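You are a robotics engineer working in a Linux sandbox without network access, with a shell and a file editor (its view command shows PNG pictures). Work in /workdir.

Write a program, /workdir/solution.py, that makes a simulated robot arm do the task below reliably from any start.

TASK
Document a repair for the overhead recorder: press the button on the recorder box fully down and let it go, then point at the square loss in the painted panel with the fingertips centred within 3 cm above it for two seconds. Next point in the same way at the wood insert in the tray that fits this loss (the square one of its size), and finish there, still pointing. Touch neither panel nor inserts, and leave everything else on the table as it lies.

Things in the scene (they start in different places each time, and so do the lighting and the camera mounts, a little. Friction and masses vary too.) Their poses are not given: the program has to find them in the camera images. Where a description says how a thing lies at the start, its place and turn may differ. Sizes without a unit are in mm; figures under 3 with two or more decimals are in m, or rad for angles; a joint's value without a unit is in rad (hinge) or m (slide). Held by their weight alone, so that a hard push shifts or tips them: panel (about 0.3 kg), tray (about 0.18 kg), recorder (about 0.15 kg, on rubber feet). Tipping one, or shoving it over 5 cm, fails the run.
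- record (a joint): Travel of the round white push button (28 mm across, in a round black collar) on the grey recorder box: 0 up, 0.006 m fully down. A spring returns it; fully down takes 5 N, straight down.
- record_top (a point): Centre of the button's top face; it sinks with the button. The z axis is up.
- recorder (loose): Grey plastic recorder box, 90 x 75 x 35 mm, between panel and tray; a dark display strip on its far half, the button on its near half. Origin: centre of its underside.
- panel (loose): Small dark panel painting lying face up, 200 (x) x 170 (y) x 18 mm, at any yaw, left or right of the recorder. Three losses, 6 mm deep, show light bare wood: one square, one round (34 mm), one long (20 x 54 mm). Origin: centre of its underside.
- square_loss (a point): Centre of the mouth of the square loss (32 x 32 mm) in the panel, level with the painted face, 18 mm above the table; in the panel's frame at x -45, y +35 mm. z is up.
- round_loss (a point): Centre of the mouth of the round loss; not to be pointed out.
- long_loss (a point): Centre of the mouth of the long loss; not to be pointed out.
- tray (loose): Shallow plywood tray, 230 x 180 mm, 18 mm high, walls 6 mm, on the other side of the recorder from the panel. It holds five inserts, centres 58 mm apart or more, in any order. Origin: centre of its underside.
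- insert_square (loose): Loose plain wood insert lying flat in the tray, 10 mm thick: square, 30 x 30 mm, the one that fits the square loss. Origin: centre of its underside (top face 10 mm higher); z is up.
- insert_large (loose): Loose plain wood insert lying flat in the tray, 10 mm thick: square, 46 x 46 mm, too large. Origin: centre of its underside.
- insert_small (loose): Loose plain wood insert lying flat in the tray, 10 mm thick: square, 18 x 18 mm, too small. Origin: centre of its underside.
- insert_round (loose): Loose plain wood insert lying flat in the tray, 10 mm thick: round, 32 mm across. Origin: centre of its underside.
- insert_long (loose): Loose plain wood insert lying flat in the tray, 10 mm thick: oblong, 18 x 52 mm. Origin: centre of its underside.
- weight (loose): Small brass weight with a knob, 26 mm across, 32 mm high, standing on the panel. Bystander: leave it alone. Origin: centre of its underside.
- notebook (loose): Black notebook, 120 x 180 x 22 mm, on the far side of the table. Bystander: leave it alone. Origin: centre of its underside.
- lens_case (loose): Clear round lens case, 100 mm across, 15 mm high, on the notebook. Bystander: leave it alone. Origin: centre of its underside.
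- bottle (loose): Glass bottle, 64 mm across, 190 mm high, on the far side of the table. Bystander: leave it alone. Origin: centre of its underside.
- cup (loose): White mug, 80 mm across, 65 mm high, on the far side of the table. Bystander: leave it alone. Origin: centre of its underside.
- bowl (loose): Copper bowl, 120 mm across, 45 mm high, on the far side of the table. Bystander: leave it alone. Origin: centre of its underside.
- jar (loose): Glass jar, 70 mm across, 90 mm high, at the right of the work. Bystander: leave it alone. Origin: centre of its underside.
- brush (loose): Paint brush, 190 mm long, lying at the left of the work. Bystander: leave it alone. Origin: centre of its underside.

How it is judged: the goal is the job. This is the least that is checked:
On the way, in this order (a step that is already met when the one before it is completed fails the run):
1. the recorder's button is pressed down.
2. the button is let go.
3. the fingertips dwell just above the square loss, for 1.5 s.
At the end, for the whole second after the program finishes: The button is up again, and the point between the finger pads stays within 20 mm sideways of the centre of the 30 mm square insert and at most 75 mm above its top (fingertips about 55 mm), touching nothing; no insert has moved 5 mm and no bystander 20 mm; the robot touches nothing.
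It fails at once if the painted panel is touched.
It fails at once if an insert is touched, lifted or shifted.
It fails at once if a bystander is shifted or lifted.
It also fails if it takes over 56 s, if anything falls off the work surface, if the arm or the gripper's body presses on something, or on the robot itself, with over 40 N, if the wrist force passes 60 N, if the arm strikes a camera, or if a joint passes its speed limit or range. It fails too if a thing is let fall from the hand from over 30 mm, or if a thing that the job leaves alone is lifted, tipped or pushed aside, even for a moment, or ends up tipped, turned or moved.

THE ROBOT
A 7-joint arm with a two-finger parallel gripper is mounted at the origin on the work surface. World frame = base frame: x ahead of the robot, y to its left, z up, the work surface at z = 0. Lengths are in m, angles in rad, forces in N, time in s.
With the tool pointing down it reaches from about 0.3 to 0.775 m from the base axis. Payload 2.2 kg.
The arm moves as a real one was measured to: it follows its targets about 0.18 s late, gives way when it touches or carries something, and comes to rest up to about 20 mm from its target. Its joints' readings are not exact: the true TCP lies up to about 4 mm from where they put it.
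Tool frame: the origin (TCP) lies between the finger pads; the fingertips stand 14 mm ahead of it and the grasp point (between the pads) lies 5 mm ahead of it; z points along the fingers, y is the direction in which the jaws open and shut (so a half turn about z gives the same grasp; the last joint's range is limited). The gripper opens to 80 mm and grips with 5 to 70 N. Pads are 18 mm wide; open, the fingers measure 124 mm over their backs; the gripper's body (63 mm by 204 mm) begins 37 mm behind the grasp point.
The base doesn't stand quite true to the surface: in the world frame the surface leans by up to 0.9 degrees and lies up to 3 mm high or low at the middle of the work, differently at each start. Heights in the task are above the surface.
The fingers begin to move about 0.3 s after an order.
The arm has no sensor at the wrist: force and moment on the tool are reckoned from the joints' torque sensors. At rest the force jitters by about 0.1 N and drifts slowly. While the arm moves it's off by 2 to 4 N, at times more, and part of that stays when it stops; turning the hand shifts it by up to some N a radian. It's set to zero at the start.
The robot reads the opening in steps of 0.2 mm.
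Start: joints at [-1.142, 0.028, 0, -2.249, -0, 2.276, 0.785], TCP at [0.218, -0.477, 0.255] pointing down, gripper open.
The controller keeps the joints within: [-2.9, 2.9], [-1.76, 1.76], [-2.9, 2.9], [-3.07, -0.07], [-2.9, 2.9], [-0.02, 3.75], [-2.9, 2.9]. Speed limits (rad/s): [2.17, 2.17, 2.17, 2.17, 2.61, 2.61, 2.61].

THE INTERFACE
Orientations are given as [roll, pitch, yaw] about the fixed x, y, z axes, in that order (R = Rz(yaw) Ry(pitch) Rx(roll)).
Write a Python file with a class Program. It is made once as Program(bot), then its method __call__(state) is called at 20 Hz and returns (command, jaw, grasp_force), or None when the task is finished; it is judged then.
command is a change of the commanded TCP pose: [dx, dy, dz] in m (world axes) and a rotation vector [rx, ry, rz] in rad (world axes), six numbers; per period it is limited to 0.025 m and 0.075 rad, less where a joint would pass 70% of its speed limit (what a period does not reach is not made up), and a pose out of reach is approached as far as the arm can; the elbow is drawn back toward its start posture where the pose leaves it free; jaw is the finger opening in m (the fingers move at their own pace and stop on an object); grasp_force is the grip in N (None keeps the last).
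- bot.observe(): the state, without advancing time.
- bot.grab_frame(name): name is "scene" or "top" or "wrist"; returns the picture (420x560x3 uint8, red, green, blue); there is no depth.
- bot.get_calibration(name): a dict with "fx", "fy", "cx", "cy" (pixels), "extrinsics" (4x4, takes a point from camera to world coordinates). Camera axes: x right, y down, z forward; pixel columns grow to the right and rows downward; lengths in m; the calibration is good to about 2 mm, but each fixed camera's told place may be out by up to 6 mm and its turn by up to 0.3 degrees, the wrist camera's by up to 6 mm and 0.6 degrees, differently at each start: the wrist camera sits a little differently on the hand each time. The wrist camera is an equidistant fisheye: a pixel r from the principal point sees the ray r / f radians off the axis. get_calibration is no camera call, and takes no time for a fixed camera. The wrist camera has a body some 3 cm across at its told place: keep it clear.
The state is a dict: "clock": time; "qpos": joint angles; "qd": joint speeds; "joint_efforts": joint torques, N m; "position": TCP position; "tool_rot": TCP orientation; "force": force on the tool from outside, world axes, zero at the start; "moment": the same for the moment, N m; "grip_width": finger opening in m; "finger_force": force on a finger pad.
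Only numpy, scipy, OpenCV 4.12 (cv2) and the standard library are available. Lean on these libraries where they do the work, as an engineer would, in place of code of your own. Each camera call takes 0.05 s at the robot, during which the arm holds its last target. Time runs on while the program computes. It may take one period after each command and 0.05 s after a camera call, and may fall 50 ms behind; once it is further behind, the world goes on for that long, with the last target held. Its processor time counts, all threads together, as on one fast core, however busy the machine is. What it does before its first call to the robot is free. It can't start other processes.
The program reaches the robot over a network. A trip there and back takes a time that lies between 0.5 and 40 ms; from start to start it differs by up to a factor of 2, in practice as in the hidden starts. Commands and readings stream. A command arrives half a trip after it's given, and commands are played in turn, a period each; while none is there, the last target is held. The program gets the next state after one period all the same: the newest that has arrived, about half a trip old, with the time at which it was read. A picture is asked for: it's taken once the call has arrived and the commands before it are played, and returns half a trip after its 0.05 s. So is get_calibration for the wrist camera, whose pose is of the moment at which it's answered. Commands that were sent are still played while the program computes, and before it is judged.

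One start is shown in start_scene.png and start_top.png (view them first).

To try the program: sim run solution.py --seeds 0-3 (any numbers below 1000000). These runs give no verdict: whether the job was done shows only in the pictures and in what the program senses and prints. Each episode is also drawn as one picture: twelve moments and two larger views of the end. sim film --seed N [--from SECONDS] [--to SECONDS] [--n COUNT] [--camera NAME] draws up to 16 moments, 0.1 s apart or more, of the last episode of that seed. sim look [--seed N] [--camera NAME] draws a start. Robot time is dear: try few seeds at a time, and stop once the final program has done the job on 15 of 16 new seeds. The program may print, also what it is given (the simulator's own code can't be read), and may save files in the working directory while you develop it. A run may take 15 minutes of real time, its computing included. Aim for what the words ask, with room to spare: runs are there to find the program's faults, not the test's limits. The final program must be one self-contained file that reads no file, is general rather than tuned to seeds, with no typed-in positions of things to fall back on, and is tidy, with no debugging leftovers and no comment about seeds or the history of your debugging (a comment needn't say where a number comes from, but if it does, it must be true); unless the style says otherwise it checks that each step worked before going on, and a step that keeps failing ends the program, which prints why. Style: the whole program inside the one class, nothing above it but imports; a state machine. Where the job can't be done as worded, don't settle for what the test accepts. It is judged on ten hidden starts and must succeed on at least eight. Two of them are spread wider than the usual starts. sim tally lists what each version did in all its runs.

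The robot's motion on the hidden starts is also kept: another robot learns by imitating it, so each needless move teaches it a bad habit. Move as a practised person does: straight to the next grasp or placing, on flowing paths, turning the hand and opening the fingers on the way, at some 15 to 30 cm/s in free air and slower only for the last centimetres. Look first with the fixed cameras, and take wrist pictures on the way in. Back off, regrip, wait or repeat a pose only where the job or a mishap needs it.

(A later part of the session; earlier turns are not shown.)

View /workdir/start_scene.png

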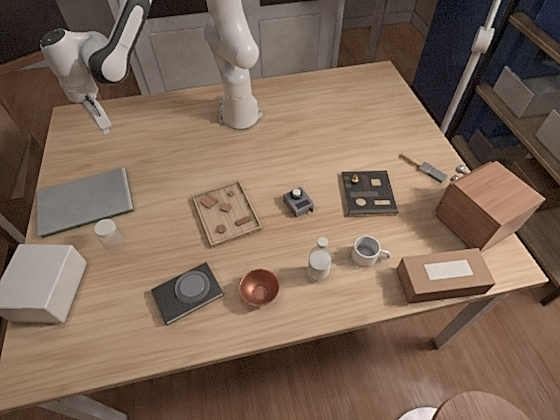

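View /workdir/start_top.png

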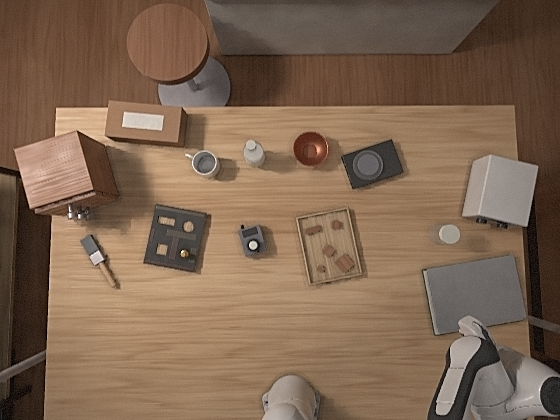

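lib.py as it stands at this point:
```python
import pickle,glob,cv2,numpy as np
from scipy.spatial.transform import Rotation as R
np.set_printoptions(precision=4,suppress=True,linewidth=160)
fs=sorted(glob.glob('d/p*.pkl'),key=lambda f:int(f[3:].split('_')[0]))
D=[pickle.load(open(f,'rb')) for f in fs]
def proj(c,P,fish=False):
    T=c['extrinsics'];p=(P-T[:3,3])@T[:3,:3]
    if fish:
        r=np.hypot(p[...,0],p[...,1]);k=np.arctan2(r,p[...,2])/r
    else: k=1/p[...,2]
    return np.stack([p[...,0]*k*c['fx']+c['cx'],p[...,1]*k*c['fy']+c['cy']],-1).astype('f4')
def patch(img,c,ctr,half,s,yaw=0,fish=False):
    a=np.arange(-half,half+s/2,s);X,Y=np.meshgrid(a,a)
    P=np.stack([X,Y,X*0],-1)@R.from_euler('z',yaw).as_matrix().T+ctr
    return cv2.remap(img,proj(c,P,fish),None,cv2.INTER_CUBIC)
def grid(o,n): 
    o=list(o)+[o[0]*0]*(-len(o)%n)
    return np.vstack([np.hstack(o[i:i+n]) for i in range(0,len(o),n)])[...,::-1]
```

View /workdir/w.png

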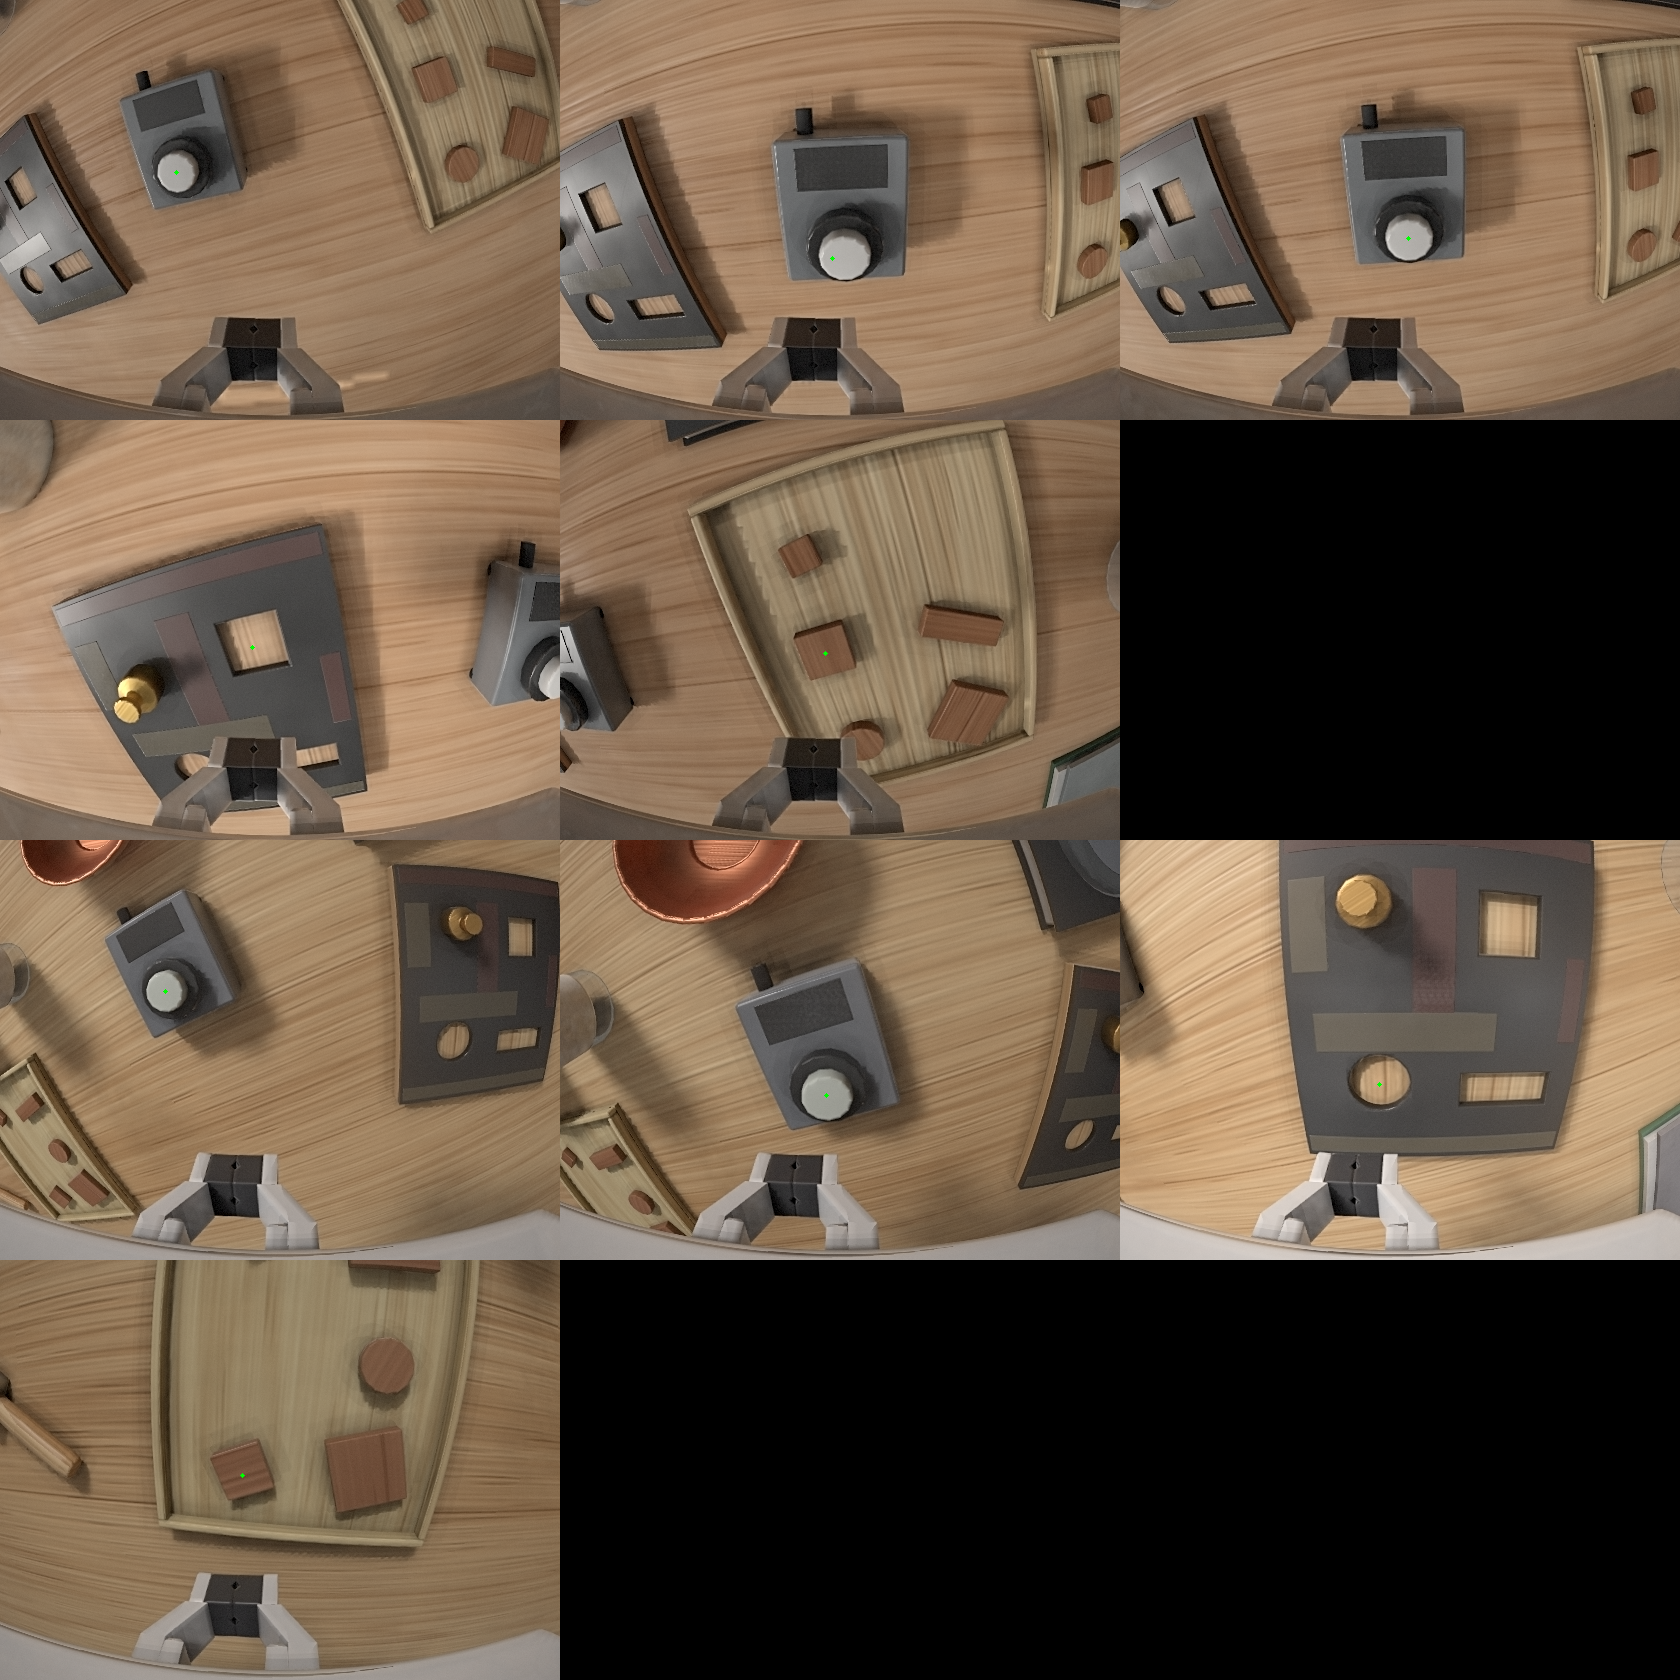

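```bash
cd /workdir; cat > ba.py <<'E'
from lib import *
import sys,itertools
from scipy.spatial.transform import Slerp
from scipy.interpolate import CubicSpline
from scipy.optimize import least_squares
def rays(c,u):
    d=(u-[c['cx'],c['cy']])/c['fx'];r=np.linalg.norm(d,axis=1)[:,None];return np.c_[d/r*np.sin(r),np.cos(r)]
for k in sys.argv[1:]:
    L=pickle.load(open('L/%s.pkl'%k,'rb'));rows=L['rows'][1:]
    S=[(r['st']['clock'],r['st']['position'],R.from_euler('xyz',r['st']['tool_rot'])) for r in rows]
    for x in L['pics']:
        if 'T1' in x:T=x['T1']
        else:T=x['cam']['extrinsics']@np.linalg.inv(L['mount'])
        S.append((x['t1'],T[:3,3],R.from_matrix(T[:3,:3])))
    S.sort(key=lambda s:s[0]);t=[s[0] for s in S];C=CubicSpline(t,[s[1] for s in S]);Sl=Slerp(t,R.concatenate([s[2] for s in S]))
    sift=cv2.SIFT_create(contrastThreshold=.015);m=np.zeros((420,560),'u1');m[:305]=1
    F=[sift.detectAndCompute(cv2.cvtColor(x['img'],cv2.COLOR_RGB2GRAY),m) for x in L['pics']];M=[]
    for i,j in itertools.combinations(range(len(F)),2):
        if k=='12' and (i<2)!=(j<2):continue
        g=[a for a,b in cv2.BFMatcher().knnMatch(F[i][1],F[j][1],2) if a.distance<.65*b.distance]
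        if len(g)>12:c=L['pics'][0]['cam'];M.append((i,j,rays(c,np.array([F[i][0][a.queryIdx].pt for a in g])),rays(c,np.array([F[j][0][a.trainIdx].pt for a in g]))))
    def res(dt,w=(0,0,0)):
        Ts=[]
        for x in L['pics']:
            T=np.eye(4);T[:3,:3]=Sl(x['t1']+dt).as_matrix();T[:3,3]=C(x['t1']+dt);T=T@L['mount'];T[:3,:3]=T[:3,:3]@R.from_rotvec(w).as_matrix();Ts.append(T)
        o=[]
        for i,j,a,b in M:
            a=a@Ts[i][:3,:3].T;b=b@Ts[j][:3,:3].T;n=np.cross(a,b);o.append(n@(Ts[i][:3,3]-Ts[j][:3,3])/np.linalg.norm(n,axis=1)*1e3)
        return np.concatenate(o)
    print(k,[(i,j,len(a)) for i,j,a,b in M],[round(x['t1']-x['t0'],3) for x in L['pics']])
    print([(round(dt,3),np.median(np.abs(res(dt))).round(2)) for dt in np.arange(-.08,.03,.01).tolist()])
    s=least_squares(lambda p:res(p[0],p[1:]),[-.03,0,0,0],loss='cauchy',f_scale=.3);print(s.x,np.median(np.abs(s.fun)))
E
python3 ba.py 12 13 14 | sed 's/np.float64//g'; OMP_NUM_THREADS=1 python3 sur.py 12 13 14
```

View /workdir/o.png

```text
12 [(0, 1, 38), (2, 3, 97), (2, 4, 87), (2, 6, 20), (3, 4, 132), (3, 6, 13), (5, 6, 82), (7, 8, 182)] [0.083, 0.092, 0.083, 0.083, 0.083, 0.092, 0.083, 0.083, 0.083]
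[(-0.08, (2.92)), (-0.07, (2.24)), (-0.06, (1.62)), (-0.05, (0.88)), (-0.04, (1.58)), (-0.03, (2.46)), (-0.02, (3.06)), (-0.01, (3.66)), (-0.0, (4.24)), (0.01, (4.91)), (0.02, (5.34))]
[-0.0491 -0.0031  0.     -0.0253] 0.8077424652445422
13 [(0, 1, 20), (0, 2, 26), (0, 4, 19), (1, 2, 161), (1, 3, 14), (2, 3, 17), (2, 4, 14)] [0.083, 0.092, 0.083, 0.083, 0.083]
[(-0.08, (3.08)), (-0.07, (2.11)), (-0.06, (1.61)), (-0.05, (1.47)), (-0.04, (1.86)), (-0.03, (2.68)), (-0.02, (3.56)), (-0.01, (4.27)), (-0.0, (4.94)), (0.01, (5.57)), (0.02, (6.13))]
[-0.0567 -0.0297 -0.0042 -0.0198] 0.6477443948962721
14 [(0, 1, 45), (0, 2, 23), (1, 2, 18)] [0.083, 0.092, 0.083, 0.083]
[(-0.08, (8.77)), (-0.07, (7.28)), (-0.06, (5.59)), (-0.05, (4.96)), (-0.04, (4.19)), (-0.03, (4.43)), (-0.02, (6.17)), (-0.01, (8.38)), (-0.0, (10.37)), (0.01, (12.48)), (0.02, (14.66))]
[-0.0456  0.0091 -0.005  -0.0094] 4.0221367579029215
[ 51.3248  44.5192 212.4643  33.7072  65.8715  38.0544  11.9582   8.4784   6.8802  32.4998   8.8031   3.6405   5.3548   1.4736 268.1206   9.3852  20.5289   1.6271   0.5481   1.4558   1.2585   0.9862
   1.933    0.3972   0.4589   0.118    0.7703   0.0911   0.1   ]
[1.0629 0.7195 1.8204 0.8241 0.6732 0.4024] [2.5498 2.3127 8.0832 2.7538 2.0998 1.0767]
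[0.8549 0.6635 1.6573 0.5742 0.7089 0.4798] [2.4666 1.9231 7.7553 1.5095 1.8623 1.8684]
[0.7422 0.7279 1.5928 0.6462 0.4565 0.4377] [2.6002 2.116  7.7248 2.1141 1.7277 1.0677]
```

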